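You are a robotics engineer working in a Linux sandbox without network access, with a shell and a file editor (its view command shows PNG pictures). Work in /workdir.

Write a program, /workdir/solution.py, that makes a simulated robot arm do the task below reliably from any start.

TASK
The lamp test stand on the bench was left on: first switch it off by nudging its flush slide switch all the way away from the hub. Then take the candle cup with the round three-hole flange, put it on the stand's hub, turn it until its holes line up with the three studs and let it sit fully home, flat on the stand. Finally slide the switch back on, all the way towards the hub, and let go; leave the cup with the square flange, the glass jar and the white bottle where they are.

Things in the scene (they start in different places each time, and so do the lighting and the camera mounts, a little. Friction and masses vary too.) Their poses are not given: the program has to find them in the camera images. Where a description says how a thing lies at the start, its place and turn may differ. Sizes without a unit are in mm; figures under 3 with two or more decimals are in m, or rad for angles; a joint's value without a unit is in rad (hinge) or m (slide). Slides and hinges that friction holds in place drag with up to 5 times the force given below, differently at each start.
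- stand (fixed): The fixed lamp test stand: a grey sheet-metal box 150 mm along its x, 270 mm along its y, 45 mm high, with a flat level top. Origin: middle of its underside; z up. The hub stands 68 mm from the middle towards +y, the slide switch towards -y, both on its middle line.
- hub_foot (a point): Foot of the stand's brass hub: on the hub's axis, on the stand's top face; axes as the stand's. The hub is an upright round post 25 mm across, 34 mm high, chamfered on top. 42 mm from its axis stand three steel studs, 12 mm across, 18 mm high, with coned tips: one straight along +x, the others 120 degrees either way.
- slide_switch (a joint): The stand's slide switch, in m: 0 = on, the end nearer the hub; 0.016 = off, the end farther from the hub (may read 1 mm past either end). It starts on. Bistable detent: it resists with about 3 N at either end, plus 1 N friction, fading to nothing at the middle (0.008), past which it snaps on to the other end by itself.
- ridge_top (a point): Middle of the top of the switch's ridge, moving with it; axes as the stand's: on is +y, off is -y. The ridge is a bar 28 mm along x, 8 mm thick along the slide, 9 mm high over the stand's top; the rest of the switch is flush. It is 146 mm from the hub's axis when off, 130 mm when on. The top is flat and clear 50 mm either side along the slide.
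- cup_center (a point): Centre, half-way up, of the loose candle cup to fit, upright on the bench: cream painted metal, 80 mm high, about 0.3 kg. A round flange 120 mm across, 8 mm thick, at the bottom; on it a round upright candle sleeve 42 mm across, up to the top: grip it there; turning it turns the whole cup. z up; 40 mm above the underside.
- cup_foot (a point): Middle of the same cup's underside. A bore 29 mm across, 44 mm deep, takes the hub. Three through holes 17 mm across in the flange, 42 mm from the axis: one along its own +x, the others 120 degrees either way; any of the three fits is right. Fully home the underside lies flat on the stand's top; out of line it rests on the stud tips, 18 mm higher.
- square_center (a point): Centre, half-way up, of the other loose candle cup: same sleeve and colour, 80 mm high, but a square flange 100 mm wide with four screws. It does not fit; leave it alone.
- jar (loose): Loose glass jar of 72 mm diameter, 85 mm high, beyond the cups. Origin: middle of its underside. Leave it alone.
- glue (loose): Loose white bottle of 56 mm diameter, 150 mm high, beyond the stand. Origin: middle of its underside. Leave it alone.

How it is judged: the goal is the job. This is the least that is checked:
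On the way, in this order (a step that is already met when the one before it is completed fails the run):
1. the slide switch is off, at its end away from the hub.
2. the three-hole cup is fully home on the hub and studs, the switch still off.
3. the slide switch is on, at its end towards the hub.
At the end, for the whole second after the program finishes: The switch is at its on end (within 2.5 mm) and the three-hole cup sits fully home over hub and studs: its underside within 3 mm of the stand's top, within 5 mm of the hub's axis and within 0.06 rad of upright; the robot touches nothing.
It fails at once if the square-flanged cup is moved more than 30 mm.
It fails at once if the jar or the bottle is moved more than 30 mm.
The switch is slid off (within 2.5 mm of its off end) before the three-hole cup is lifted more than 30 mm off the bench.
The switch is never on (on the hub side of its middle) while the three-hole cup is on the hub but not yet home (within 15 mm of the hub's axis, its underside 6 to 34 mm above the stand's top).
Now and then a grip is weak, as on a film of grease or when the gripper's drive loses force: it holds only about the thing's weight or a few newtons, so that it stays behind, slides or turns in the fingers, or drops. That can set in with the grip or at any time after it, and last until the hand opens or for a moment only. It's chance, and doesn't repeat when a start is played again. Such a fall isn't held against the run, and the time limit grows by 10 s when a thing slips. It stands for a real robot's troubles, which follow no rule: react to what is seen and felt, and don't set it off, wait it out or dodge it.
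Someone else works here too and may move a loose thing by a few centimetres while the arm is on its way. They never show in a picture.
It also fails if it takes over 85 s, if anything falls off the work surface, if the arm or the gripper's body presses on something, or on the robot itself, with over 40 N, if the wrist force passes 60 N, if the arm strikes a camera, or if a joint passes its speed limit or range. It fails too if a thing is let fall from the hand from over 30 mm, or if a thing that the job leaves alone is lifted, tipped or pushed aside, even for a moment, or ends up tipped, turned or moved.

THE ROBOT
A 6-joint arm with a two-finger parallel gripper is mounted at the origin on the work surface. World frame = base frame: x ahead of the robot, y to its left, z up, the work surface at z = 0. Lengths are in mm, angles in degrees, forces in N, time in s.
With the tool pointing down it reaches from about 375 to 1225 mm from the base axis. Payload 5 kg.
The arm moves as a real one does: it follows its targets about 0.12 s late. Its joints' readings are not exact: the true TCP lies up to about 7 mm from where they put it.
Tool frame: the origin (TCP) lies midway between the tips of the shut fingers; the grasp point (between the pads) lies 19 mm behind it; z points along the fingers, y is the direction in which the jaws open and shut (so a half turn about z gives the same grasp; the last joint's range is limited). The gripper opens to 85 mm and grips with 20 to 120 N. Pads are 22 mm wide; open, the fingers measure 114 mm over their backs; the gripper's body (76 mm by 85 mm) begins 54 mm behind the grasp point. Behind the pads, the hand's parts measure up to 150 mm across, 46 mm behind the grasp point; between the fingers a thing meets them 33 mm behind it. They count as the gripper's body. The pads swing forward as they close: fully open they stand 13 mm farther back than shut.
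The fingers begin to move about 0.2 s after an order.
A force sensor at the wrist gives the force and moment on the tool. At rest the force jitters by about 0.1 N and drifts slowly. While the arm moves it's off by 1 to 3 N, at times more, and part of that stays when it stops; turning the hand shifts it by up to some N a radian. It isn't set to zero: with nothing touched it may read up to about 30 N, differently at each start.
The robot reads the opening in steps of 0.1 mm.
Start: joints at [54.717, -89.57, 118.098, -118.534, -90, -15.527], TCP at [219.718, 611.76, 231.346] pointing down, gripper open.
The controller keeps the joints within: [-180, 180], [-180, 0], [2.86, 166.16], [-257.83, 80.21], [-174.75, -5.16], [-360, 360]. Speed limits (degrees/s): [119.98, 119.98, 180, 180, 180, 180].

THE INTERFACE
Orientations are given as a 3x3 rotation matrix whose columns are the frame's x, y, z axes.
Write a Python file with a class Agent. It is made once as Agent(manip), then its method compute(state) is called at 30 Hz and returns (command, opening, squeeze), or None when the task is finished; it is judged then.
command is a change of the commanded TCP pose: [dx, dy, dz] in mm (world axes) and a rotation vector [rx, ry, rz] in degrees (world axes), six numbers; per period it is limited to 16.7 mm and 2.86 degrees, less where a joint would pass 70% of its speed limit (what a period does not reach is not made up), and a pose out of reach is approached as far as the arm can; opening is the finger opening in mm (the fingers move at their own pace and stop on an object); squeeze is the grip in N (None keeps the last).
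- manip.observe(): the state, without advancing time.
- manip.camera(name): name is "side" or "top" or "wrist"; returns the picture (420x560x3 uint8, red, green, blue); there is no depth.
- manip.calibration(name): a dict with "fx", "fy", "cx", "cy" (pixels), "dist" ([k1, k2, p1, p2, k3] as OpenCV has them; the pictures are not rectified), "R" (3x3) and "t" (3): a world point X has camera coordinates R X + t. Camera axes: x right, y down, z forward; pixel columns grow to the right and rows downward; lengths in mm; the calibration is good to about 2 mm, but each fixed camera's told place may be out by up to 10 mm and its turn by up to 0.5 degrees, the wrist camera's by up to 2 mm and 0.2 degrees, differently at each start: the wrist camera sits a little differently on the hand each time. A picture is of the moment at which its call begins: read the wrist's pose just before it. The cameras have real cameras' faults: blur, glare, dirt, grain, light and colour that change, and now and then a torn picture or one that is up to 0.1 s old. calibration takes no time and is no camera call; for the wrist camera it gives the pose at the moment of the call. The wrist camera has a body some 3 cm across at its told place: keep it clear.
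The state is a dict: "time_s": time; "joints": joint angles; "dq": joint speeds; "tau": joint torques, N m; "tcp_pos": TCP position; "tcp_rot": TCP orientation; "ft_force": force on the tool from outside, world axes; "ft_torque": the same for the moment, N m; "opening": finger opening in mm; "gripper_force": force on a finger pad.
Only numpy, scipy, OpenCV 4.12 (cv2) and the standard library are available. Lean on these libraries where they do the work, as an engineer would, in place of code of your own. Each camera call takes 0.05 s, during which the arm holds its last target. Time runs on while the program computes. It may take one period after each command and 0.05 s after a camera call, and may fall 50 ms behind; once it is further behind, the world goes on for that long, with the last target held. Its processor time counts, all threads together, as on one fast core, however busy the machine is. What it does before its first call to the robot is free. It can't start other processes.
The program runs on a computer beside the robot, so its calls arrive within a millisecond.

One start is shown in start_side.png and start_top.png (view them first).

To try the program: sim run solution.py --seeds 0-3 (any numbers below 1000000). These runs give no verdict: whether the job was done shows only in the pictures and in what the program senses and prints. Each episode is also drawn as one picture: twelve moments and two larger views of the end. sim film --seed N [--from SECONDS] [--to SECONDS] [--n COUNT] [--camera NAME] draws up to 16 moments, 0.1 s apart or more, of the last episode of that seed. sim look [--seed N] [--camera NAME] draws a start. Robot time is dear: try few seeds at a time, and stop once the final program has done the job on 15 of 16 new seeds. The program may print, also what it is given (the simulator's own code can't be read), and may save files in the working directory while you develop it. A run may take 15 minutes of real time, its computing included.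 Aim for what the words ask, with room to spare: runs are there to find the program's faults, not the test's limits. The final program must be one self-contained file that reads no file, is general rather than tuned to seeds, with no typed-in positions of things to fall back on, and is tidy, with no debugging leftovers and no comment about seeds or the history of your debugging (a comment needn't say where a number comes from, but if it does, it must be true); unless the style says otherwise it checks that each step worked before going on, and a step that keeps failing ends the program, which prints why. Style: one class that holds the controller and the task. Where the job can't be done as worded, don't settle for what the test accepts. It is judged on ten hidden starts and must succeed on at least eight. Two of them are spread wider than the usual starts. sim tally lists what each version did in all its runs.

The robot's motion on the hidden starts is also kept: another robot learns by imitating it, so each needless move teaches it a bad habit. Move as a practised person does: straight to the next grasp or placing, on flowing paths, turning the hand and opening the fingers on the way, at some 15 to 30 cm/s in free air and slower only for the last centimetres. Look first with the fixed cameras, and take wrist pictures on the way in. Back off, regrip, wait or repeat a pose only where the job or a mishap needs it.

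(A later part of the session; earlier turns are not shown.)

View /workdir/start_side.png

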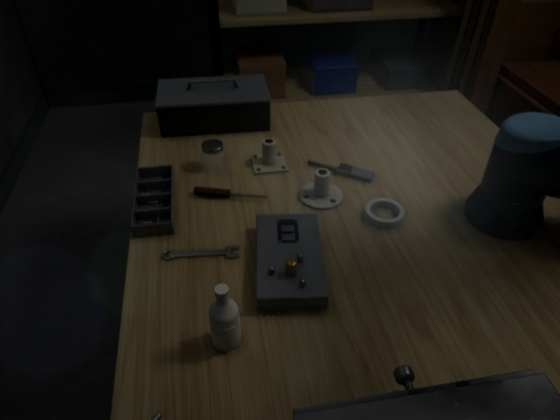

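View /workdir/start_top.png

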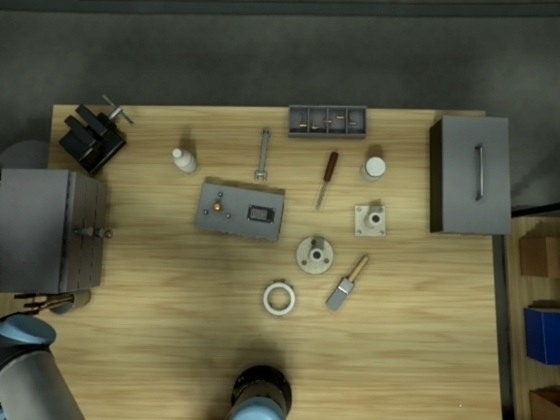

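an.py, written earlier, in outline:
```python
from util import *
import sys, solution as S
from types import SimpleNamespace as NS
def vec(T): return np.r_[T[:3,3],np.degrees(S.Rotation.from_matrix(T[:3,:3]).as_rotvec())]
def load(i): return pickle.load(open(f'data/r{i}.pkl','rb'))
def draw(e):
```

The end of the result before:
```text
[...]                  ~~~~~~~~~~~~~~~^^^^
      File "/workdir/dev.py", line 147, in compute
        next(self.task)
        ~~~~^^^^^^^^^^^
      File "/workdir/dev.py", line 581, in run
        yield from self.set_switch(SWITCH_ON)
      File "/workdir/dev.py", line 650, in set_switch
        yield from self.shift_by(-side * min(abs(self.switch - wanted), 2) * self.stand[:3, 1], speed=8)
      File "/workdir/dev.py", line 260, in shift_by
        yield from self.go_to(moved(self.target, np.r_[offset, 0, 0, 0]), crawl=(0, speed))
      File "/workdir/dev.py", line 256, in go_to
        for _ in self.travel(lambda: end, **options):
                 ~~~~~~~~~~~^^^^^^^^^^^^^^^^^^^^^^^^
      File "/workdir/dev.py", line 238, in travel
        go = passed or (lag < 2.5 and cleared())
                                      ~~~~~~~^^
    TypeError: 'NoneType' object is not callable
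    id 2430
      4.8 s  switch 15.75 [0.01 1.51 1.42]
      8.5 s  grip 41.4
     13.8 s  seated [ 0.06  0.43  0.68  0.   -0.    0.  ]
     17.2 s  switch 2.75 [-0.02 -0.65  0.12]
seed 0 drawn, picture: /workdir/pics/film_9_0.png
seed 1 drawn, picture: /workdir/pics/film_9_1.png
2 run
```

```bash
cd /workdir; python3 an.py 4963 3.4 5; python3 an.py 2430 11.6 18
```

View /workdir/v.png

```text
survey 0.5687738879531336 [557.76 308.38  44.96   0.08  -0.14 -24.78] 0.9106792889845868 [ 480.99 -116.64   -1.66   -0.02    0.22  -42.17]
 1.71 stand 0.78 [557.46 308.57  50.34  -0.57  -0.51 -24.97] hand [352.84 382.58 232.33] prev [557.76 308.38  45.     0.     0.   -24.78]
      switch [ 0.33 -1.75]
 1.93 stand 0.81 [557.01 308.84  52.4    0.71  -0.89 -24.52] hand [383.05 347.9  219.96] prev [557.46 308.57  50.34  -0.57  -0.51 -24.97]
      switch [0.49 0.5 ]
 2.14 stand 0.88 [568.17 283.51  46.74   0.5   -0.87 -29.21] hand [414.97 312.72 206.42] prev [557.16 308.8   51.71   0.29  -0.85 -24.66]
      switch [0.77 0.25]
 2.36 stand 0.83 [556.18 308.56  50.97   0.1   -1.3  -24.46] hand [446.82 277.57 189.9 ] prev [557.16 308.57  51.63   0.31  -0.77 -24.71]
      switch [0.78 0.25]
 2.58 stand 0.81 [556.09 308.19  49.8   -0.2   -1.4  -24.6 ] hand [476.74 244.44 166.81] prev [556.7  308.6   51.26   0.21  -0.98 -24.59]
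      switch [0.84 0.25]
 2.79 stand 0.81 [555.85 307.84  49.8   -0.11  -1.42 -24.67] hand [500.12 218.26 133.15] prev [556.46 308.39  50.58   0.02  -1.15 -24.61]
      switch [0.85 0.25]
 3.01 stand 0.19 [555.83 307.34  49.13   2.29  -1.82 -25.14] hand [508.92 207.5   97.09] prev [556.16 308.18  50.33  -0.03  -1.25 -24.64]
 3.23 stand 0.84 [556.65 307.29  45.03   0.26  -1.21 -24.92] hand [509.41 206.42  75.11] prev [556.16 308.18  50.33  -0.03  -1.25 -24.64]
      switch [0.83 0.25]
 3.44 stand 0.94 [557.03 307.14  50.23   0.88  -1.37 -25.03] hand [509.37 206.21  63.22] prev [556.49 307.62  49.97   0.1   -1.23 -24.82]
      switch [0.84 0.25]
 4.42 stand 0.70 [556.61 306.31  53.51   0.11  -0.82 -24.78] hand [501.06 187.63  52.9 ] prev [556.74 307.44  49.64   0.29  -1.28 -24.9 ]
      switch [ 0.87 12.5 ]
3.41 [509.38 206.06  58.77] [509.41 206.26  64.79] [0. 0. 0.] 0.0 0.0 1ms
3.44 [509.3  205.71  56.06] [509.37 206.21  63.22] [0.5  0.31 0.08] 0.0 0.0 31ms
3.52 [509.16 205.38  55.09] [509.3  206.09  60.26] [ 0.82  0.49 -0.49] 0.0 0.0 1ms
3.56 [508.94 204.87  54.24] [509.35 206.03  59.32] [0.84 0.05 0.3 ] 0.0 0.0 1ms
3.59 [508.65 204.19  53.59] [509.37 205.9   58.19] [0.5 0.8 0. ] 0.0 0.0 3ms
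3.62 [508.29 203.4   53.19] [509.28 205.66  57.02] [ 0.51  0.24 -0.74] 0.0 0.0 1ms
3.66 [507.91 202.57  53.  ] [509.12 205.31  55.94] [ 0.54  0.21 -0.6 ] 0.0 0.0 2ms
3.69 [507.52 201.71  52.94] [508.89 204.83  55.03] [ 0.68  0.22 -0.28] 0.0 0.0 1ms
3.73 [507.14 200.86  52.91] [508.61 204.24  54.31] [ 0.14  0.33 -0.31] 0.0 0.0 2ms
3.76 [506.75 200.01  52.89] [508.3  203.56  53.79] [ 0.81  0.38 -0.12] 0.0 0.0 2ms
3.79 [506.36 199.16  52.88] [507.96 202.81  53.43] [ 0.76  0.13 -0.03] 0.0 0.0 3ms
3.83 [505.97 198.31  52.87] [507.61 202.03  53.21] [ 0.9   0.15 -0.07] 0.0 0.0 2ms
3.86 [505.58 197.46  52.86] [507.25 201.22  53.07] [0.73 0.25 0.03] 0.0 0.0 2ms
3.89 [505.18 196.61  52.86] [506.89 200.4   52.98] [ 0.83  0.42 -0.42] 0.0 0.0 2ms
3.92 [504.79 195.77  52.85] [506.58 199.68  52.97] [ 3.15  6.95 -2.65] -0.0 3.4 3ms
3.96 [504.4  194.92  52.85] [506.25 198.96  52.97] [ 3.22  6.83 -2.38] -0.0 3.3 2ms
3.99 [504.01 194.07  52.85] [505.89 198.16  52.96] [ 2.98  7.08 -1.67] -0.0 3.2 2ms
4.03 [503.62 193.22  52.85] [505.51 197.32  52.95] [ 2.56  6.68 -1.54] -0.0 3.1 1ms
4.06 [503.23 192.38  52.85] [505.12 196.47  52.95] [ 2.67  5.99 -0.9 ] -0.0 2.9 1ms
4.09 [502.84 191.53  52.85] [504.73 195.62  52.94] [ 2.5   5.67 -1.14] -0.0 2.7 1ms
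4.12 [502.45 190.68  52.85] [504.33 194.76  52.94] [ 2.31  4.69 -1.05] -0.0 2.5 2ms
4.16 [502.06 189.83  52.85] [503.93 193.89  52.93] [ 2.23  3.86 -0.92] -0.0 2.3 1ms
4.19 [501.66 188.98  52.85] [503.54 193.03  52.92] [ 2.03  3.94 -0.61] -0.0 2.0 1ms
4.22 [501.27 188.14  52.85] [503.14 192.16  52.92] [ 2.01  3.43 -0.3 ] -0.0 1.8 1ms
4.26 [500.88 187.29  52.85] [502.74 191.29  52.92] [ 2.04  2.96 -0.04] -0.0 1.6 2ms
4.29 [500.66 186.8   52.85] [502.34 190.42  52.91] [ 1.29  3.11 -0.28] -0.0 1.3 2ms
4.33 [500.66 186.8   52.85] [501.94 189.55  52.91] [ 1.    2.54 -0.32] -0.0 1.1 2ms
4.36 [500.66 186.8   52.85] [501.57 188.74  52.9 ] [ 1.08  2.02 -0.35] -0.0 0.9 1ms
4.39 [500.66 186.8   52.85] [501.27 188.09  52.9 ] [0.79 1.73 0.1 ] -0.0 0.8 1ms
4.42 [500.46 186.38  52.84] [501.06 187.63  52.9 ] [0.77 1.59 0.1 ] -0.0 0.7 32ms
survey 0.6211768630270529 [588.61 280.83  44.66  -0.09  -0.13  23.46] 0.9256977240244547 [ 577.73 -297.44   -1.79    0.73    0.04   57.73]
 2.08 stand 0.25 [597.18 279.91  49.69  -0.19   0.67  23.32] hand [440.1  330.41 215.83] prev [588.61 280.83  45.     0.     0.    23.46]
 2.30 stand 0.84 [599.4  273.31  50.46  -0.5   -1.25  23.49] hand [478.43 300.24 203.72] prev [588.61 280.83  45.     0.     0.    23.46]
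      switch [0.65 0.75]
 2.52 stand 0.84 [599.48 272.86  50.26  -0.31  -1.6   23.4 ] hand [520.07 267.9  194.19] prev [599.4  273.31  50.46  -0.5   -1.25  23.49]
      switch [0.62 0.5 ]
 2.73 stand 0.86 [599.21 272.49  49.69  -0.36  -1.16  23.44] hand [563.86 233.84 183.98] prev [599.37 273.11  50.35  -0.39  -1.45  23.45]
      switch [0.75 0.5 ]
 2.95 stand 0.88 [599.01 272.24  49.91  -0.26  -1.18  23.48] hand [601.83 203.74 165.  ] prev [599.33 272.76  50.    -0.38  -1.3   23.44]
      switch [0.79 0.25]
 3.17 stand 0.88 [598.8  272.03  49.64  -0.35  -0.97  23.51] hand [631.27 180.22 134.06] prev [599.18 272.52  49.97  -0.33  -1.25  23.46]
      switch [0.82 0.  ]
 3.38 stand 0.91 [598.58 271.98  49.57  -0.4   -0.55  23.54] hand [642.59 170.6   98.77] prev [599.02 272.32  49.84  -0.34  -1.14  23.48]
      switch [0.84 0.25]
 3.60 stand 0.94 [598.42 272.    49.51  -0.46  -0.62  23.59] hand [643.42 169.59  76.6 ] prev [598.84 272.2   49.74  -0.36  -0.96  23.5 ]
      switch [0.84 0.25]
 3.82 stand 0.92 [599.85 272.88  53.07   0.5    0.05  23.01] hand [643.34 169.51  64.79] prev [598.64 272.1   49.59  -0.41  -0.84  23.54]
      switch [0.77 0.25]
 4.80 stand 0.91 [599.86 272.78  52.03   0.14  -0.08  23.01] hand [651.34 151.12  55.72] prev [598.9  272.39  50.    -0.37  -0.83  23.41]
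      switch [ 0.85 15.75]
 6.88 cup 0.97 [ 588.3  -321.55    6.46   -1.35    0.06   57.62] hand [ 594.08 -200.06  145.28] prev [ 577.73 -297.44    0.      0.      0.     57.73]
 7.10 cup 0.97 [ 588.01 -313.01    5.96   -0.18   -0.42   57.43] hand [ 589.14 -253.78  143.36] prev [ 588.3  -321.55    6.46   -1.35    0.06   57.62]
 7.32 cup 0.97 [ 587.69 -313.43    5.58   -0.39   -0.25   57.39] hand [ 588.42 -301.85  128.93] prev [ 588.16 -313.28    6.24   -0.45   -0.27   57.29]
 8.50 held 0.98 [  0.05   0.33 -40.7   -0.02   0.15  -0.31] hand [ 587.69 -313.28   45.99] prev [  0.02   0.08 -40.09   0.01  -0.    -0.38]
 8.75 held 0.97 [  0.12   0.33 -40.67   0.     0.11  -0.29] hand [ 587.19 -312.86   57.7 ] prev [  0.04   0.2  -40.4   -0.     0.07  -0.35]
 9.00 held 0.85 [  0.05   0.52 -40.48   0.16   0.19  -0.08] hand [ 587.52 -312.3   101.45] prev [  0.08   0.27 -40.54  -0.     0.09  -0.32]
 9.25 held 0.84 [  0.06   0.65 -40.53   0.22   0.14  -0.27] hand [ 588.28 -288.03  143.64] prev [  0.06   0.39 -40.51   0.08   0.14  -0.2 ]
 9.50 held 0.89 [  0.07   0.57 -40.68   0.13   0.1   -0.28] hand [ 589.26 -233.69  154.74] prev [  0.06   0.52 -40.52   0.15   0.14  -0.24]
 9.75 held 0.82 [ -0.02   0.48 -40.41   0.1    0.14  -0.07] hand [ 590.26 -174.56  155.1 ] prev [  0.06   0.54 -40.6    0.14   0.12  -0.26]
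10.00 held 0.92 [ -0.09   0.43 -40.31   0.06   0.08  -0.07] hand [ 591.37 -115.45  155.15] prev [  0.02   0.51 -40.5    0.12   0.13  -0.16]
10.25 held 0.92 [ -0.15   0.39 -40.3    0.07   0.06  -0.02] hand [592.51 -56.34 155.17] prev [ -0.04   0.47 -40.41   0.09   0.11  -0.11]
10.50 held 0.90 [ -0.13   0.27 -40.06  -0.     0.23   0.02] hand [593.66   2.78 155.18] prev [ -0.09   0.43 -40.35   0.08   0.08  -0.07]
10.75 held 0.90 [ -0.02   0.22 -40.01  -0.07   0.22  -0.06] hand [594.78  61.91 155.14] prev [ -0.11   0.35 -40.2    0.04   0.16  -0.03]
11.00 held 0.92 [  0.11   0.17 -40.3   -0.07  -0.02  -0.06] hand [595.86 121.03 155.07] prev [ -0.07   0.28 -40.11  -0.02   0.19  -0.04]
11.25 held 0.95 [ -0.02   0.22 -40.79  -0.03   0.05  -0.17] hand [596.93 180.16 154.97] prev [  0.02   0.23 -40.2   -0.04   0.08  -0.05]
11.25 stand 0.86 [598.67 272.    49.43  -0.43  -0.54  23.57] hand [596.93 180.16 154.97] prev [599.18 272.56  50.31  -0.34  -0.78  23.3 ]
      switch [ 0.72 16.5 ]
11.50 held 0.95 [  0.06   0.16 -40.53  -0.     0.17  -0.02] hand [597.78 234.77 151.86] prev [  0.     0.23 -40.49  -0.04   0.07  -0.11]
11.50 stand 0.89 [598.93 272.59  49.75  -0.37  -0.94  23.51] hand [597.78 234.77 151.86] prev [598.98 272.33  49.93  -0.35  -0.83  23.43]
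      switch [ 0.79 16.5 ]
11.75 held 0.95 [ -0.07   0.17 -40.61   0.02   0.25  -0.17] hand [598.02 264.57 143.02] prev [  0.03   0.19 -40.51  -0.02   0.12  -0.06]
11.75 stand 0.90 [598.97 275.35  48.55  -0.25  -0.78  23.53] hand [598.02 264.57 143.02] prev [598.99 272.35  49.9   -0.34  -0.85  23.44]
      switch [ 0.8 16.5]
13.73 held 0.98 [  0.21   0.25 -40.68   0.09   0.01  -0.11] hand [598.34 272.63  91.19] prev [ -0.02   0.18 -40.56   0.     0.18  -0.12]
14.12 stand 0.86 [598.88 272.69  50.07  -0.24  -0.61  23.52] hand [598.34 272.63  91.2 ] prev [598.97 272.41  49.89  -0.31  -0.78  23.47]
      switch [ 0.72 16.75]
14.33 stand 0.81 [598.88 272.94  50.02  -0.43  -0.8   23.52] hand [598.12 272.57  99.73] prev [598.92 272.64  49.98  -0.28  -0.7   23.5 ]
      switch [ 0.71 16.75]
14.55 stand 0.85 [598.75 272.97  49.73  -0.62  -1.14  23.64] hand [598.48 272.49 130.21] prev [598.91 272.71  49.99  -0.31  -0.69  23.49]
      switch [ 0.74 16.25]
14.77 stand 0.87 [598.97 272.77  49.93  -0.33  -1.1   23.52] hand [603.88 260.54 154.95] prev [598.91 272.71  49.94  -0.35  -0.73  23.51]
      switch [ 0.75 16.5 ]
14.98 stand 0.87 [599.04 272.47  50.33  -0.16  -0.96  23.46] hand [619.9  224.23 163.92] prev [598.93 272.72  49.93  -0.34  -0.8   23.5 ]
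      switch [ 0.69 16.25]
15.20 stand 0.87 [598.63 271.96  48.92  -0.62  -0.72  23.59] hand [639.89 178.9  162.81] prev [598.98 272.73  50.02  -0.31  -0.82  23.47]
      switch [ 0.71 16.25]
15.42 stand 0.47 [599.7  273.96  47.46  -0.38  -1.33  23.2 ] hand [656.52 141.22 144.87] prev [598.9  272.67  49.82  -0.37  -0.82  23.49]
15.63 stand 0.86 [598.69 271.72  48.42  -1.74  -0.91  23.77] hand [663.57 124.3  109.01] prev [598.9  272.67  49.82  -0.37  -0.82  23.49]
      switch [ 0.74 16.  ]
15.85 stand 0.88 [598.64 271.71  48.66  -1.65  -0.67  23.82] hand [664.17 122.27  82.21] prev [598.87 272.49  49.74  -0.49  -0.85  23.55]
      switch [ 0.75 16.25]
16.07 stand 0.89 [599.29 272.12  48.34  -0.9   -0.37  23.46] hand [664.26 122.12  68.27] prev [598.91 272.29  49.77  -0.66  -0.89  23.58]
      switch [ 0.71 16.  ]
17.12 stand 0.91 [599.24 273.88  50.93  -0.3   -0.18  23.06] hand [656.43 140.39  56.19] prev [599.06 272.19  49.61  -0.69  -0.79  23.55]
      switch [0.77 2.75]
11.62 [598.26 267.04 142.6 ] [597.86 250.87 148.82] [0. 0. 0.] 41.4 26.0 2ms
11.65 [598.29 268.9  140.95] [597.97 254.89 147.58] [0.91 0.65 0.03] 41.4 26.0 3ms
11.68 [598.31 270.33 139.21] [598.01 258.61 146.15] [ 0.39  0.9  -0.61] 41.4 26.0 4ms
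11.72 [598.32 271.34 137.44] [598.02 261.85 144.61] [ 1.18  0.68 -0.  ] 41.4 26.0 3ms
11.75 [598.34 272.25 133.35] [598.02 264.57 143.02] [ 1.22  1.54 -0.05] 41.4 26.0 42ms
11.83 [598.34 272.27 131.91] [597.94 269.05 139.23] [0.67 1.26 0.08] 41.4 26.0 2ms
11.87 [598.34 272.28 130.6 ] [598.   270.08 137.87] [0.69 1.38 0.91] 41.4 26.0 2ms
11.90 [598.34 272.28 129.42] [598.09 270.88 136.21] [1.01 1.82 0.64] 41.4 26.0 2ms
11.93 [598.34 272.29 128.35] [598.07 271.4  134.45] [ 1.43  0.95 -0.03] 41.4 26.0 2ms
11.97 [598.34 272.29 127.38] [598.02 271.74 132.79] [ 1.56  0.44 -0.5 ] 41.4 26.0 2ms
12.00 [598.34 272.29 126.45] [597.99 271.94 131.3 ] [ 1.68  0.34 -1.02] 41.4 26.0 2ms
12.03 [598.34 272.3  125.52] [597.98 272.05 129.97] [ 1.62  0.79 -0.36] 41.4 26.0 2ms
12.07 [598.34 272.3  124.58] [597.98 272.13 128.78] [ 1.28  0.89 -0.65] 41.4 26.0 2ms
12.10 [598.34 272.3  123.65] [597.99 272.18 127.7 ] [ 1.57  1.4  -1.07] 41.4 26.0 2ms
12.13 [598.34 272.3  122.72] [598.   272.21 126.67] [ 0.97  1.01 -0.62] 41.4 26.0 3ms
12.17 [598.34 272.3  121.79] [598.01 272.22 125.69] [ 0.99  1.2  -0.65] 41.4 26.0 2ms
12.20 [598.34 272.3  120.85] [598.02 272.24 124.74] [ 1.05  1.4  -0.26] 41.4 26.0 1ms
12.23 [598.34 272.3  119.92] [598.03 272.24 123.79] [ 0.76  1.45 -0.14] 41.4 26.0 2ms
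12.27 [598.34 272.3  118.99] [598.04 272.25 122.86] [ 1.09  1.3  -0.65] 41.4 26.0 3ms
12.30 [598.34 272.3  118.05] [598.04 272.25 121.92] [1.25 1.21 0.14] 41.4 26.0 2ms
12.33 [598.34 272.3  117.12] [598.04 272.25 120.98] [ 1.34  0.46 -0.1 ] 41.4 26.0 2ms
12.37 [598.34 272.3  116.19] [598.07 272.31 120.1 ] [0.27 4.19 4.04] 41.4 26.3 2ms
12.40 [598.34 272.3  115.25] [598.14 272.43 119.26] [0.87 4.49 0.72] 41.4 26.0 3ms
12.43 [598.34 272.3  114.32] [598.09 272.5  118.3 ] [0.58 5.26 0.75] 41.4 26.0 2ms
12.47 [598.34 272.3  113.39] [598.08 272.55 117.36] [0.5  6.23 1.13] 41.4 26.1 2ms
12.50 [598.34 272.3  112.45] [598.07 272.58 116.43] [0.39 6.38 1.23] 41.4 26.1 2ms
12.53 [598.34 272.3  111.52] [598.07 272.6  115.5 ] [0.43 6.11 1.12] 41.4 26.1 2ms
12.57 [598.34 272.3  110.59] [598.08 272.61 114.58] [0.81 6.34 1.36] 41.4 26.1 1ms
12.60 [598.33 272.3  109.65] [598.08 272.62 113.66] [0.53 6.57 1.53] 41.4 26.1 2ms
12.63 [598.33 272.3  108.72] [598.09 272.63 112.73] [0.48 6.49 1.86] 41.4 26.1 2ms
12.67 [598.33 272.31 107.79] [598.1  272.63 111.81] [0.63 6.43 1.9 ] 41.4 26.1 3ms
12.70 [598.33 272.31 106.85] [598.1  272.63 110.89] [0.35 6.37 2.18] 41.4 26.1 2ms
12.73 [598.33 272.31 105.92] [598.11 272.63 109.96] [0.37 6.   1.89] 41.4 26.1 2ms
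12.77 [598.33 272.31 104.99] [598.11 272.64 109.03] [0.12 5.91 1.82] 41.4 26.1 2ms
12.80 [598.33 272.31 104.05] [598.11 272.64 108.09] [0.76 6.28 1.41] 41.4 26.1 2ms
12.83 [598.33 272.31 103.12] [598.11 272.64 107.17] [0.8  6.28 1.31] 41.4 26.1 2ms
12.87 [598.33 272.31 102.19] [598.11 272.64 106.23] [1.01 6.28 1.07] 41.4 26.1 3ms
12.90 [598.33 272.31 101.25] [598.12 272.64 105.3 ] [1.6  6.63 1.4 ] 41.4 26.1 2ms
12.93 [598.33 272.31 100.32] [598.12 272.64 104.37] [1.19 6.58 1.53] 41.4 26.1 1ms
12.97 [598.33 272.31  99.39] [598.12 272.64 103.44] [0.93 6.52 1.61] 41.4 26.1 2ms
13.00 [598.33 272.31  98.45] [598.13 272.64 102.51] [0.9  5.67 1.68] 41.4 26.1 1ms
13.03 [598.33 272.31  97.52] [598.13 272.64 101.58] [0.75 6.32 1.79] 41.4 26.1 2ms
13.07 [598.33 272.31  96.59] [598.13 272.64 100.65] [0.95 6.25 1.47] 41.4 26.1 2ms
13.10 [598.33 272.31  95.65] [598.13 272.64  99.72] [0.76 6.58 1.45] 41.4 26.1 3ms
13.13 [598.32 272.31  94.72] [598.13 272.64  98.79] [1.01 6.55 1.98] 41.4 26.1 2ms
13.17 [598.32 272.31  93.8 ] [598.14 272.64  97.86] [0.8  6.83 1.87] 41.4 26.1 2ms
13.20 [598.32 272.31  93.45] [598.14 272.64  96.93] [0.72 6.16 1.76] 41.4 26.1 3ms
13.23 [598.33 272.31  93.25] [598.14 272.64  96.  ] [1.49 6.35 1.45] 41.4 26.1 2ms
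13.27 [598.33 272.31  93.05] [598.13 272.63  95.14] [1.66 7.   1.04] 41.4 26.1 0ms
13.30 [598.33 272.31  92.85] [598.12 272.63  94.44] [1.48 6.88 1.35] 41.4 26.1 0ms
13.33 [598.33 272.31  92.65] [598.12 272.63  93.91] [1.56 6.64 1.21] 41.4 26.1 1ms
13.37 [598.34 272.3   92.45] [598.13 272.63  93.51] [1.57 6.57 1.6 ] 41.4 26.1 0ms
13.40 [598.34 272.3   92.25] [598.14 272.63  93.19] [1.22 6.25 1.42] 41.4 26.1 0ms
13.43 [598.34 272.3   92.05] [598.14 272.63  92.92] [1.11 6.49 1.43] 41.4 26.1 0ms
13.47 [598.35 272.3   91.85] [598.15 272.63  92.68] [1.28 6.23 1.63] 41.4 26.1 0ms
13.50 [598.35 272.3   91.65] [598.16 272.63  92.46] [0.92 6.4  1.49] 41.4 26.1 0ms
13.53 [598.35 272.3   91.45] [598.16 272.63  92.24] [1.04 6.51 1.63] 41.4 26.1 0ms
13.57 [598.36 272.3   91.25] [598.16 272.63  92.04] [1.16 6.3  1.59] 41.4 26.1 0ms
13.60 [598.36 272.3   91.05] [598.17 272.63  91.83] [1.13 6.27 1.43] 41.4 26.1 0ms
13.63 [598.36 272.3   90.85] [598.17 272.63  91.63] [0.99 6.09 1.16] 41.4 26.1 0ms
13.67 [598.36 272.3   90.65] [598.17 272.63  91.43] [1.44 6.4  1.41] 41.4 26.1 0ms
13.70 [598.37 272.3   90.45] [598.24 272.63  91.28] [1.02 5.67 4.44] 41.4 26.4 0ms
13.73 [598.34 272.63  91.19] [598.34 272.63  91.19] [-0.99  4.06  8.73] 41.4 26.7 23ms
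13.82 [598.34 272.63  91.19] [598.47 272.6   91.05] [-6.53  1.45 17.78] 41.4 27.7 1ms
13.85 [598.34 272.63  91.19] [598.46 272.64  91.09] [-4.52  1.54 13.34] 41.4 27.3 1ms
13.88 [598.34 272.63  91.19] [598.42 272.68  91.16] [-2.03  1.92  9.28] 41.4 26.8 1ms
13.92 [598.34 272.63  91.19] [598.4  272.72  91.21] [-1.01  2.42  7.21] 41.4 26.6 1ms
13.95 [598.34 272.63  91.19] [598.37 272.74  91.24] [-0.4   2.25  6.1 ] 41.4 26.5 1ms
13.98 [598.34 272.63  91.19] [598.36 272.75  91.25] [0.07 2.34 5.71] 41.4 26.5 1ms
14.02 [598.34 272.63  91.19] [598.33 272.71  91.21] [1.2  0.82 3.3 ] 45.0 0.0 1ms
14.05 [598.34 272.63  91.19] [598.34 272.65  91.2 ] [1.23 1.16 3.58] 49.7 0.0 1ms
14.08 [598.34 272.63  91.86] [598.34 272.64  91.19] [1.09 1.23 3.78] 54.6 0.0 8ms
14.12 [598.34 272.63  97.69] [598.34 272.63  91.2 ] [1.16 0.98 3.42] 59.5 0.0 31ms
14.20 [598.34 272.63 100.69] [598.28 272.62  91.54] [1.52 1.31 3.33] 71.0 0.0 2ms
14.23 [598.34 272.63 104.35] [598.15 272.58  92.33] [0.81 0.81 2.56] 71.9 0.0 3ms
14.27 [598.34 272.63 108.69] [598.05 272.56  94.12] [0.84 0.6  2.84] 72.0 0.0 2ms
14.30 [598.34 272.63 113.68] [598.07 272.56  96.65] [1.1  0.91 2.84] 72.0 0.0 2ms
14.33 [598.34 272.65 127.68] [598.12 272.57  99.73] [0.67 0.65 3.15] 72.0 0.0 29ms
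14.42 [598.34 272.65 135.5 ] [598.43 272.65 108.38] [1.3  1.32 2.94] 72.0 0.0 3ms
14.45 [598.34 272.65 140.05] [598.22 272.58 112.16] [-0.31  1.83  0.05] 72.0 0.0 2ms
14.48 [598.54 272.21 143.88] [597.99 272.54 117.63] [-0.14  1.83  1.17] 72.0 0.0 2ms
14.52 [599.13 270.87 147.56] [598.14 272.57 124.03] [0.2  1.92 3.79] 72.0 0.0 3ms
14.55 [602.28 263.69 155.13] [598.48 272.49 130.21] [0.6  1.81 4.26] 72.0 0.0 34ms
14.63 [604.09 259.55 157.42] [599.26 271.71 141.86] [1.3  2.42 4.54] 72.0 0.0 2ms
14.67 [606.26 254.61 159.42] [599.63 270.4  145.14] [0.43 2.62 2.89] 72.0 0.0 2ms
14.70 [608.74 248.96 161.09] [600.55 267.88 148.61] [1.17 2.03 3.38] 70.6 0.0 2ms
14.73 [611.52 242.61 162.45] [602.05 264.56 151.99] [-0.12  2.13  4.1 ] 66.2 0.0 2ms
14.77 [617.11 229.87 163.99] [603.88 260.54 154.95] [1.12 2.32 3.6 ] 61.4 0.0 33ms
14.85 [621.47 219.94 164.74] [608.81 249.64 160.09] [1.08 1.76 5.22] 49.1 0.0 3ms
14.88 [624.78 212.4  164.94] [610.69 245.18 161.28] [0.35 3.28 4.92] 44.0 0.0 2ms
14.92 [628.26 204.46 164.98] [613.3  239.05 162.32] [0.27 2.83 3.62] 38.9 0.0 1ms
14.95 [631.73 196.55 164.97] [616.5  231.85 163.23] [-0.01  0.69  2.96] 33.8 0.0 1ms
14.98 [637.34 183.74 164.19] [619.9  224.23 163.92] [1.06 0.73 4.76] 28.8 0.0 29ms
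15.07 [641.68 173.84 162.92] [627.57 206.89 164.75] [1.62 0.54 4.48] 16.2 0.0 3ms
15.10 [644.79 166.72 161.25] [630.07 201.12 164.78] [-0.35  1.85  4.39] 11.2 0.0 1ms
15.13 [647.71 160.06 159.05] [633.08 194.17 164.49] [0.23 1.52 3.91] 6.2 0.0 2ms
15.17 [650.43 153.86 156.32] [636.48 186.54 163.85] [0.67 0.58 3.68] 1.3 0.0 1ms
15.20 [655.14 143.05 148.77] [639.89 178.9  162.81] [ 0.73 -0.29  2.69] 0.1 0.0 30ms
15.28 [657.96 136.59 142.72] [646.78 162.92 158.96] [0.84 1.01 3.24] 0.0 0.0 1ms
15.32 [659.6  132.82 137.55] [649.02 157.91 157.01] [0.42 3.03 4.35] 0.0 0.0 2ms
15.35 [661.1  129.37 131.34] [651.67 152.23 153.81] [1.78 0.48 5.23] 0.0 0.0 2ms
15.38 [662.21 126.85 125.17] [654.24 146.47 149.69] [ 2.33 -0.86  4.92] 0.0 0.0 2ms
15.42 [663.58 123.69 111.6 ] [656.52 141.22 144.87] [ 2.2  -0.62  5.49] 0.0 0.0 22ms
15.50 [664.04 122.63 104.04] [660.18 131.73 132.44] [ 1.07 -0.02  2.58] 0.0 0.0 3ms
15.53 [664.16 122.36  99.13] [661.37 129.37 127.86] [0.79 1.42 6.18] 0.0 0.0 3ms
15.57 [664.19 122.28  94.67] [662.5  127.25 121.9 ] [0.99 0.66 4.32] 0.0 0.0 2ms
15.60 [664.19 122.28  90.64] [663.22 125.53 115.35] [ 0.75 -0.03  3.02] 0.0 0.0 2ms
15.63 [664.23 122.23  82.38] [663.57 124.3  109.01] [0.68 0.08 2.34] 0.0 0.0 32ms
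15.72 [664.24 122.22  79.55] [663.77 122.81  96.87] [0.43 0.99 2.  ] 0.0 0.0 3ms
15.75 [664.25 122.2   76.99] [663.97 122.58  93.21] [1.09 1.79 3.28] 0.0 0.0 3ms
15.78 [664.25 122.19  74.67] [664.18 122.42  89.35] [1.25 0.94 2.55] 0.0 0.0 2ms
15.82 [664.26 122.18  72.56] [664.22 122.32  85.67] [0.95 0.82 2.2 ] 0.0 0.0 3ms
15.85 [664.31 122.11  68.38] [664.17 122.27  82.21] [0.81 0.91 3.45] 0.0 0.0 32ms
15.93 [664.33 122.09  66.94] [664.03 122.22  75.75] [0.77 1.11 3.45] 0.0 0.0 1ms
15.97 [664.34 122.07  65.63] [664.13 122.25  73.91] [0.95 0.79 4.62] 0.0 0.0 1ms
16.00 [664.35 122.06  64.44] [664.25 122.2   71.96] [1.41 0.16 3.8 ] 0.0 0.0 2ms
16.03 [664.36 122.05  63.36] [664.27 122.15  70.02] [0.41 0.65 3.34] 0.0 0.0 2ms
16.07 [664.41 121.99  61.  ] [664.26 122.12  68.27] [0.55 0.61 2.73] 0.0 0.0 33ms
16.15 [664.39 122.04  60.07] [664.22 122.08  64.98] [0.95 1.   3.4 ] 0.0 0.0 2ms
16.18 [664.33 122.18  59.15] [664.28 122.06  64.02] [0.65 1.45 4.01] 0.0 0.0 2ms
16.22 [664.21 122.47  58.27] [664.35 122.04  62.94] [0.64 0.67 3.58] 0.0 0.0 2ms
16.25 [664.01 122.94  57.5 ] [664.36 122.06  61.83] [0.94 1.12 3.24] 0.0 0.0 2ms
16.28 [663.73 123.58  56.91] [664.33 122.13  60.77] [1.09 1.05 3.22] 0.0 0.0 2ms
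16.32 [663.4  124.35  56.53] [664.26 122.3   59.78] [1.44 1.33 3.72] 0.0 0.0 1ms
16.35 [663.04 125.18  56.37] [664.14 122.58  58.89] [0.85 0.57 3.49] 0.0 0.0 1ms
16.38 [662.67 126.03  56.32] [663.95 123.    58.11] [1.36 0.72 3.51] 0.0 0.0 1ms
16.42 [662.3  126.89  56.31] [663.7  123.55  57.5 ] [1.06 0.86 3.27] 0.0 0.0 1ms
16.45 [661.93 127.74  56.3 ] [663.41 124.2   57.04] [1.23 0.93 3.38] 0.0 0.0 2ms
16.48 [661.56 128.6   56.3 ] [663.09 124.93  56.74] [0.72 0.52 3.42] 0.0 0.0 1ms
16.52 [661.19 129.45  56.29] [662.77 125.71  56.55] [0.6  0.77 3.34] 0.0 0.0 1ms
16.55 [660.82 130.31  56.28] [662.42 126.52  56.44] [0.71 1.05 3.27] 0.0 0.0 2ms
16.58 [660.45 131.16  56.27] [662.07 127.35  56.37] [0.87 0.85 3.37] 0.0 0.0 1ms
16.62 [660.08 132.02  56.26] [661.72 128.19  56.33] [1.39 1.1  3.76] 0.0 0.0 2ms
16.65 [659.7  132.88  56.26] [661.41 128.94  56.33] [ 2.48 -3.19  2.74] -0.0 2.1 2ms
16.68 [659.33 133.73  56.25] [661.09 129.69  56.34] [ 2.37 -3.01  2.98] -0.0 2.0 3ms
16.72 [658.96 134.59  56.24] [660.74 130.51  56.33] [ 2.02 -2.48  3.  ] -0.0 1.9 2ms
16.75 [658.59 135.44  56.23] [660.38 131.36  56.32] [ 1.61 -2.26  3.55] -0.0 1.7 1ms
16.78 [658.22 136.3   56.23] [660.01 132.22  56.32] [ 1.66 -2.08  3.15] -0.0 1.5 2ms
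16.82 [657.85 137.16  56.22] [659.64 133.09  56.31] [ 1.42 -1.57  3.38] -0.0 1.3 2ms
16.85 [657.47 138.01  56.21] [659.26 133.97  56.31] [ 1.72 -1.3   3.37] -0.0 1.1 2ms
16.88 [657.1  138.87  56.21] [658.88 134.85  56.3 ] [ 1.63 -1.02  3.82] -0.0 0.9 2ms
16.92 [656.73 139.72  56.2 ] [658.5  135.74  56.29] [ 1.75 -0.55  4.25] -0.0 0.7 1ms
16.95 [656.36 140.58  56.19] [658.12 136.62  56.28] [ 0.94 -0.17  4.6 ] -0.0 0.4 2ms
16.98 [656.11 141.15  56.19] [657.74 137.51  56.27] [0.91 0.38 4.39] -0.0 0.2 2ms
17.02 [656.11 141.15  56.19] [657.34 138.39  56.25] [1.19 0.96 3.61] -0.0 0.0 2ms
17.05 [656.11 141.15  56.19] [656.96 139.23  56.22] [1.05 1.06 3.66] 0.0 0.0 1ms
17.08 [656.11 141.15  56.19] [656.65 139.91  56.2 ] [0.82 0.94 3.44] 0.0 0.0 0ms
17.12 [655.93 141.58  56.18] [656.43 140.39  56.19] [1.07 1.13 3.4 ] 0.0 0.0 35ms
```

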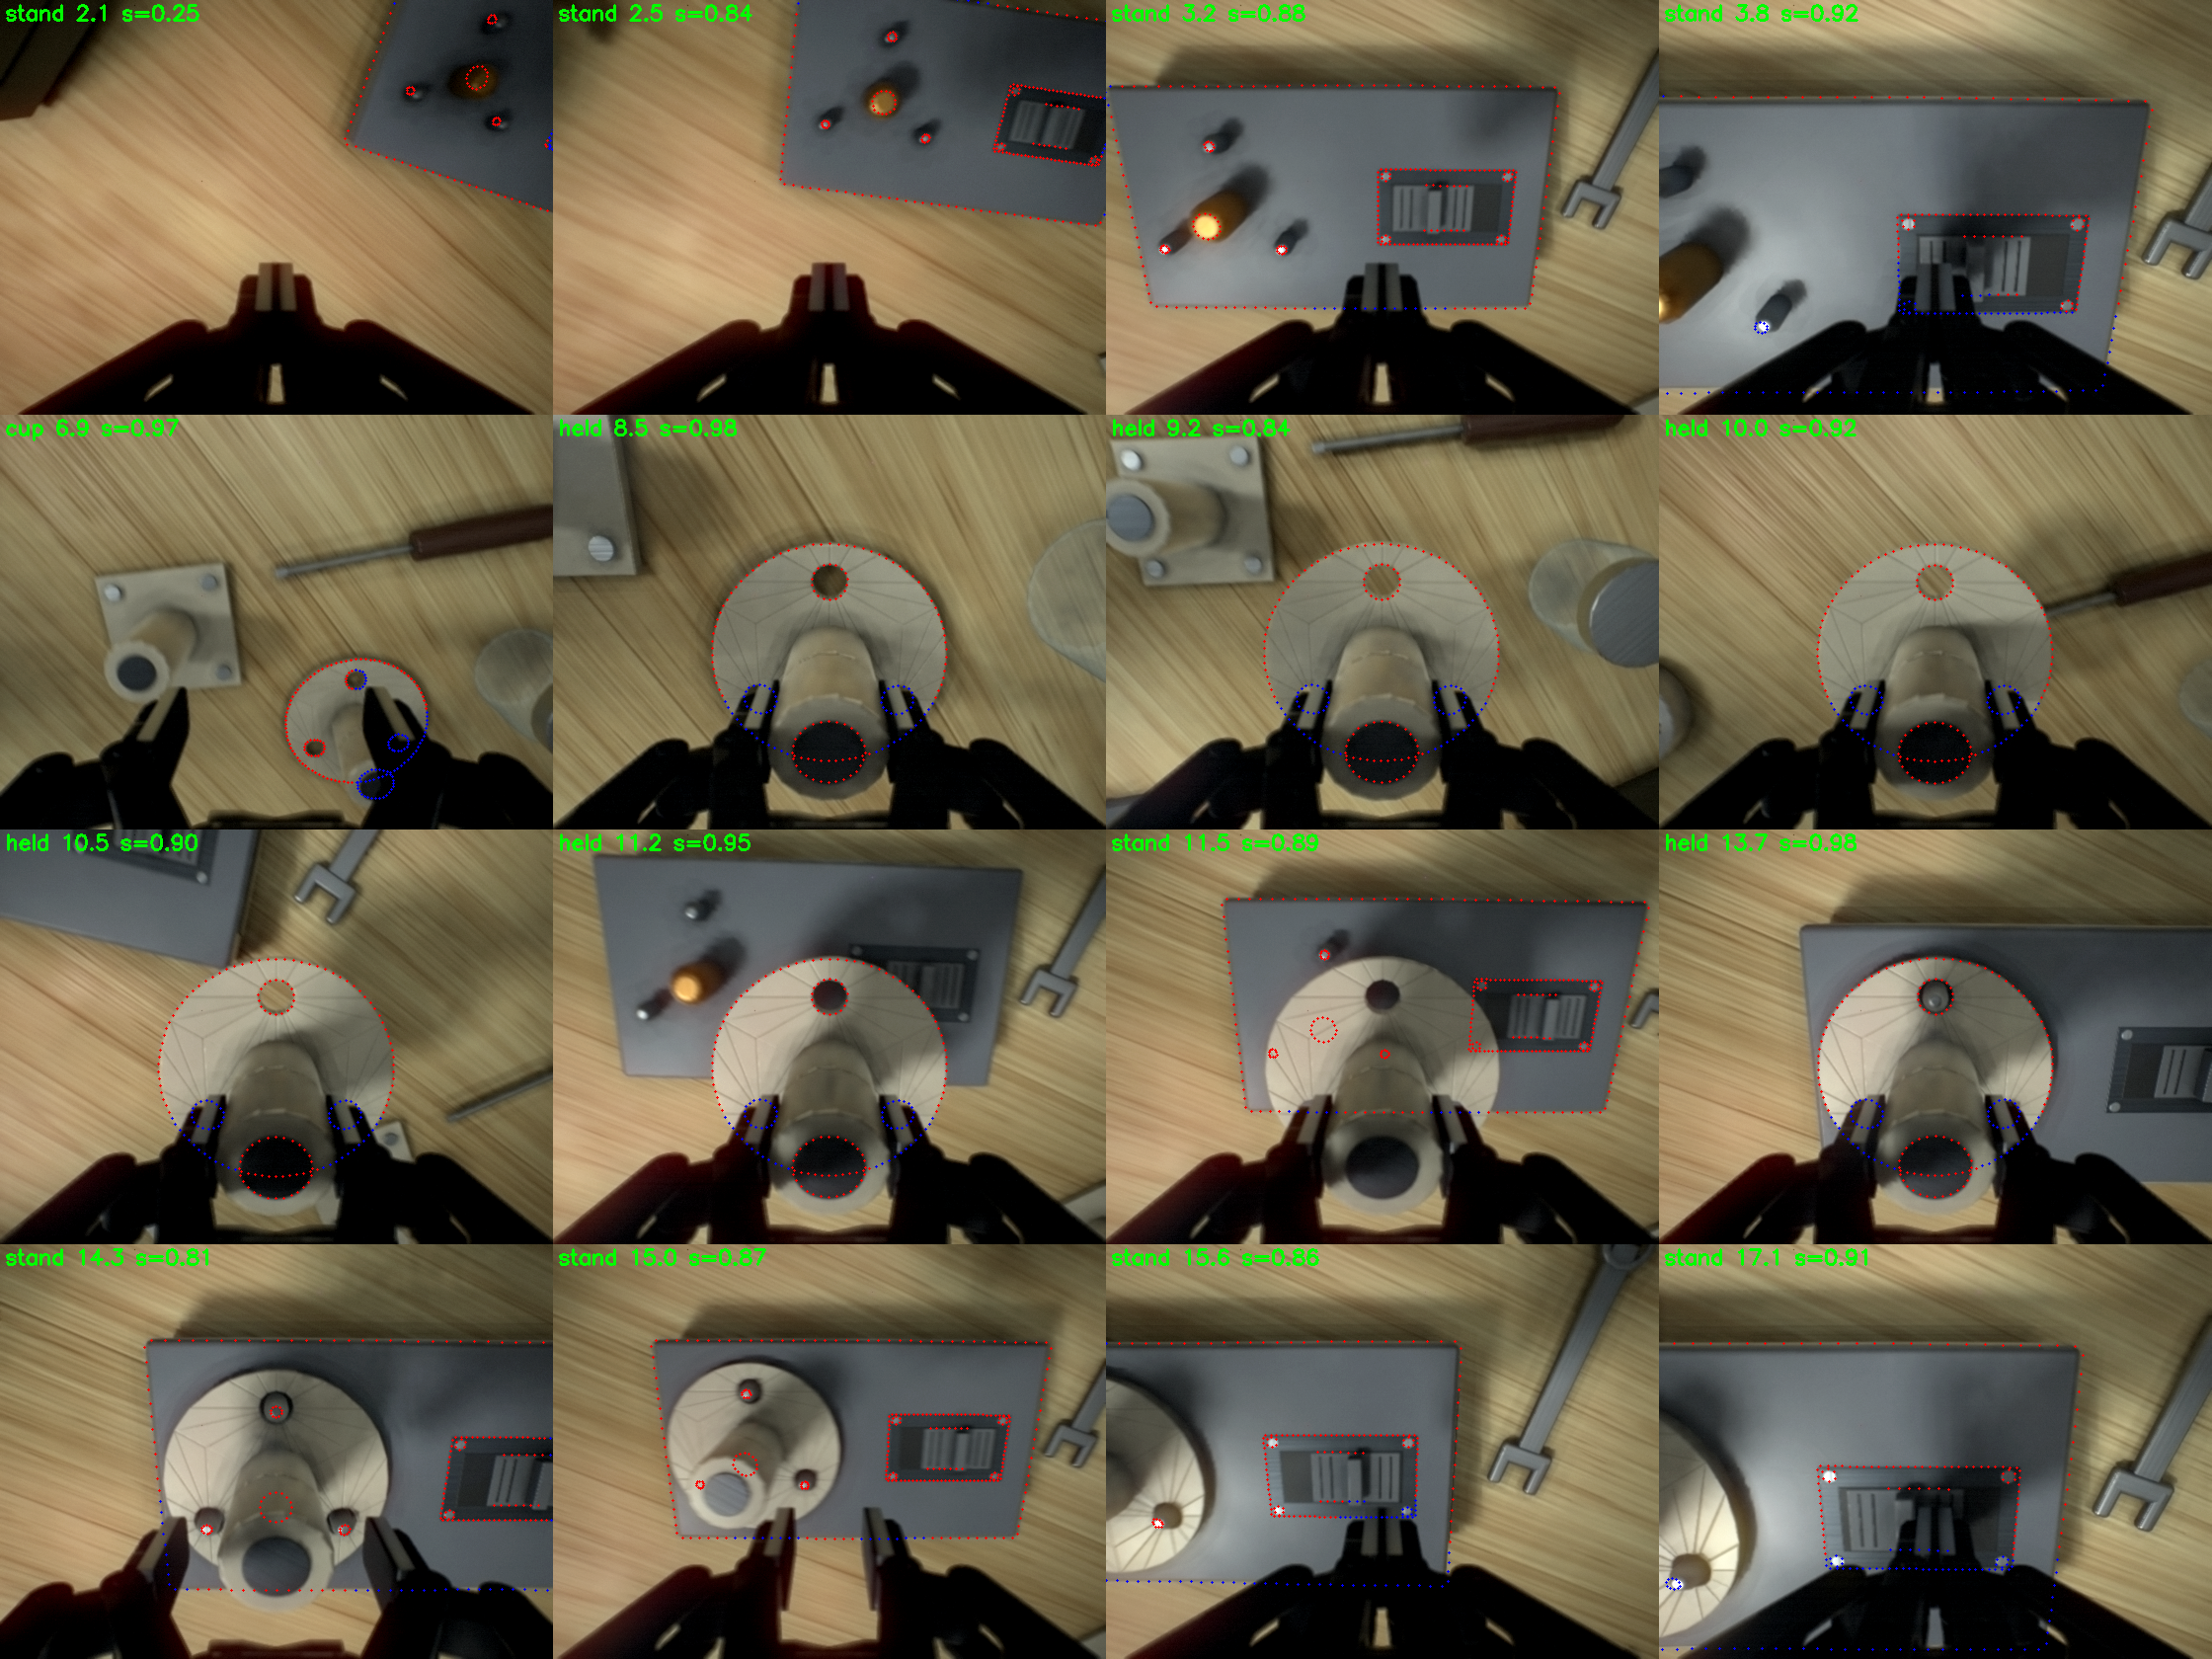

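```bash
cd /workdir; cat > t2.py <<'E'
from an import *
def mk(e):
    class M:
        def observe(s): return dict(time_s=0,tcp_pos=e['view']['hand'][:3,3],tcp_rot=e['view']['hand'][:3,:3],opening=e['view']['opening'])
        def calibration(s,n): v=e['view']; return dict(R=v['R'],t=v['t'],dist=v['dist'],fx=v['focal'][0],fy=v['focal'][1],cx=v['centre'][0],cy=v['centre'][1])
        def camera(s,n): return e['im']
    a=S.Agent(M()); a.state=a.manip.observe(); a.trail.append((0,a.hand,0)); v=a.picture('wrist' if e['view']['wrist'] else 'top'); v.earlier_hand=e['view']['earlier_hand']
    a.stand,a.cup,a.held=e['stand'],e['cup'],e['held']
    return a,v
def flat(e,T,h,res,z=0):
    X,Y=np.meshgrid(np.arange(h,-h-res/2,-res),np.arange(h,-h-res/2,-res),indexing='ij')
    uv=S.Agent.project(NS(**e['view']),S.place(T,np.stack([X,Y,X*0+z],-1))).astype(np.float32)
    im=cv2.remap(e['im'],uv,None,cv2.INTER_CUBIC); return np.clip(im*(120/im.mean()),0,255).astype(np.uint8)[:,:,::-1].copy()
if __name__=='__main__':
  log,ev,_=load('2430');o=[]
  for e in ev:
    if e['kind']=='stand' and 14<e['t']<15.3:
        a,v=mk(e); b=a.match(v,S.CUP,e['cup']); print(e['t'],b[0],vec(np.linalg.inv(e['best'][1])@b[1]))
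    if e['kind']=='stand' and round(e['t'],1) in (3.2,14.3,15.0):
        for z in (18,34) if e['t']<4 else (8,18):
            im=flat(e,e['best'][1],65,.2,z)
            for x,y,r in [(*c,2.7 if z==18 else 8.5) for c in S.BOLT_CIRCLE]+[(0,0,12.5)]: cv2.circle(im,(int(325-y*5),int(325-x*5)),int(r*5),(0,0,255))
            o.append(im)
  sheet(o,3)
E
python3 t2.py
```

View /workdir/v.png

```text
14.1167 0.9823453651284272 [ 0.17  0.33  0.59  0.27 -0.08 -0.1 ]
14.3333 0.9341524858732481 [ 0.1   0.09  0.64  0.45  0.14 -0.18]
14.55 0.9634964207356627 [ 0.21 -0.18  0.91  0.79  0.6  -0.37]
14.7667 0.9875238302506899 [ 0.26 -0.08  0.97  0.3   0.35 -0.28]
14.9833 0.9804180954183851 [ 0.24 -0.26  0.83  0.13  0.6   0.03]
15.2 0.8660783992873298 [ 0.58 -0.26  1.24  1.05  0.13 -0.04]
```

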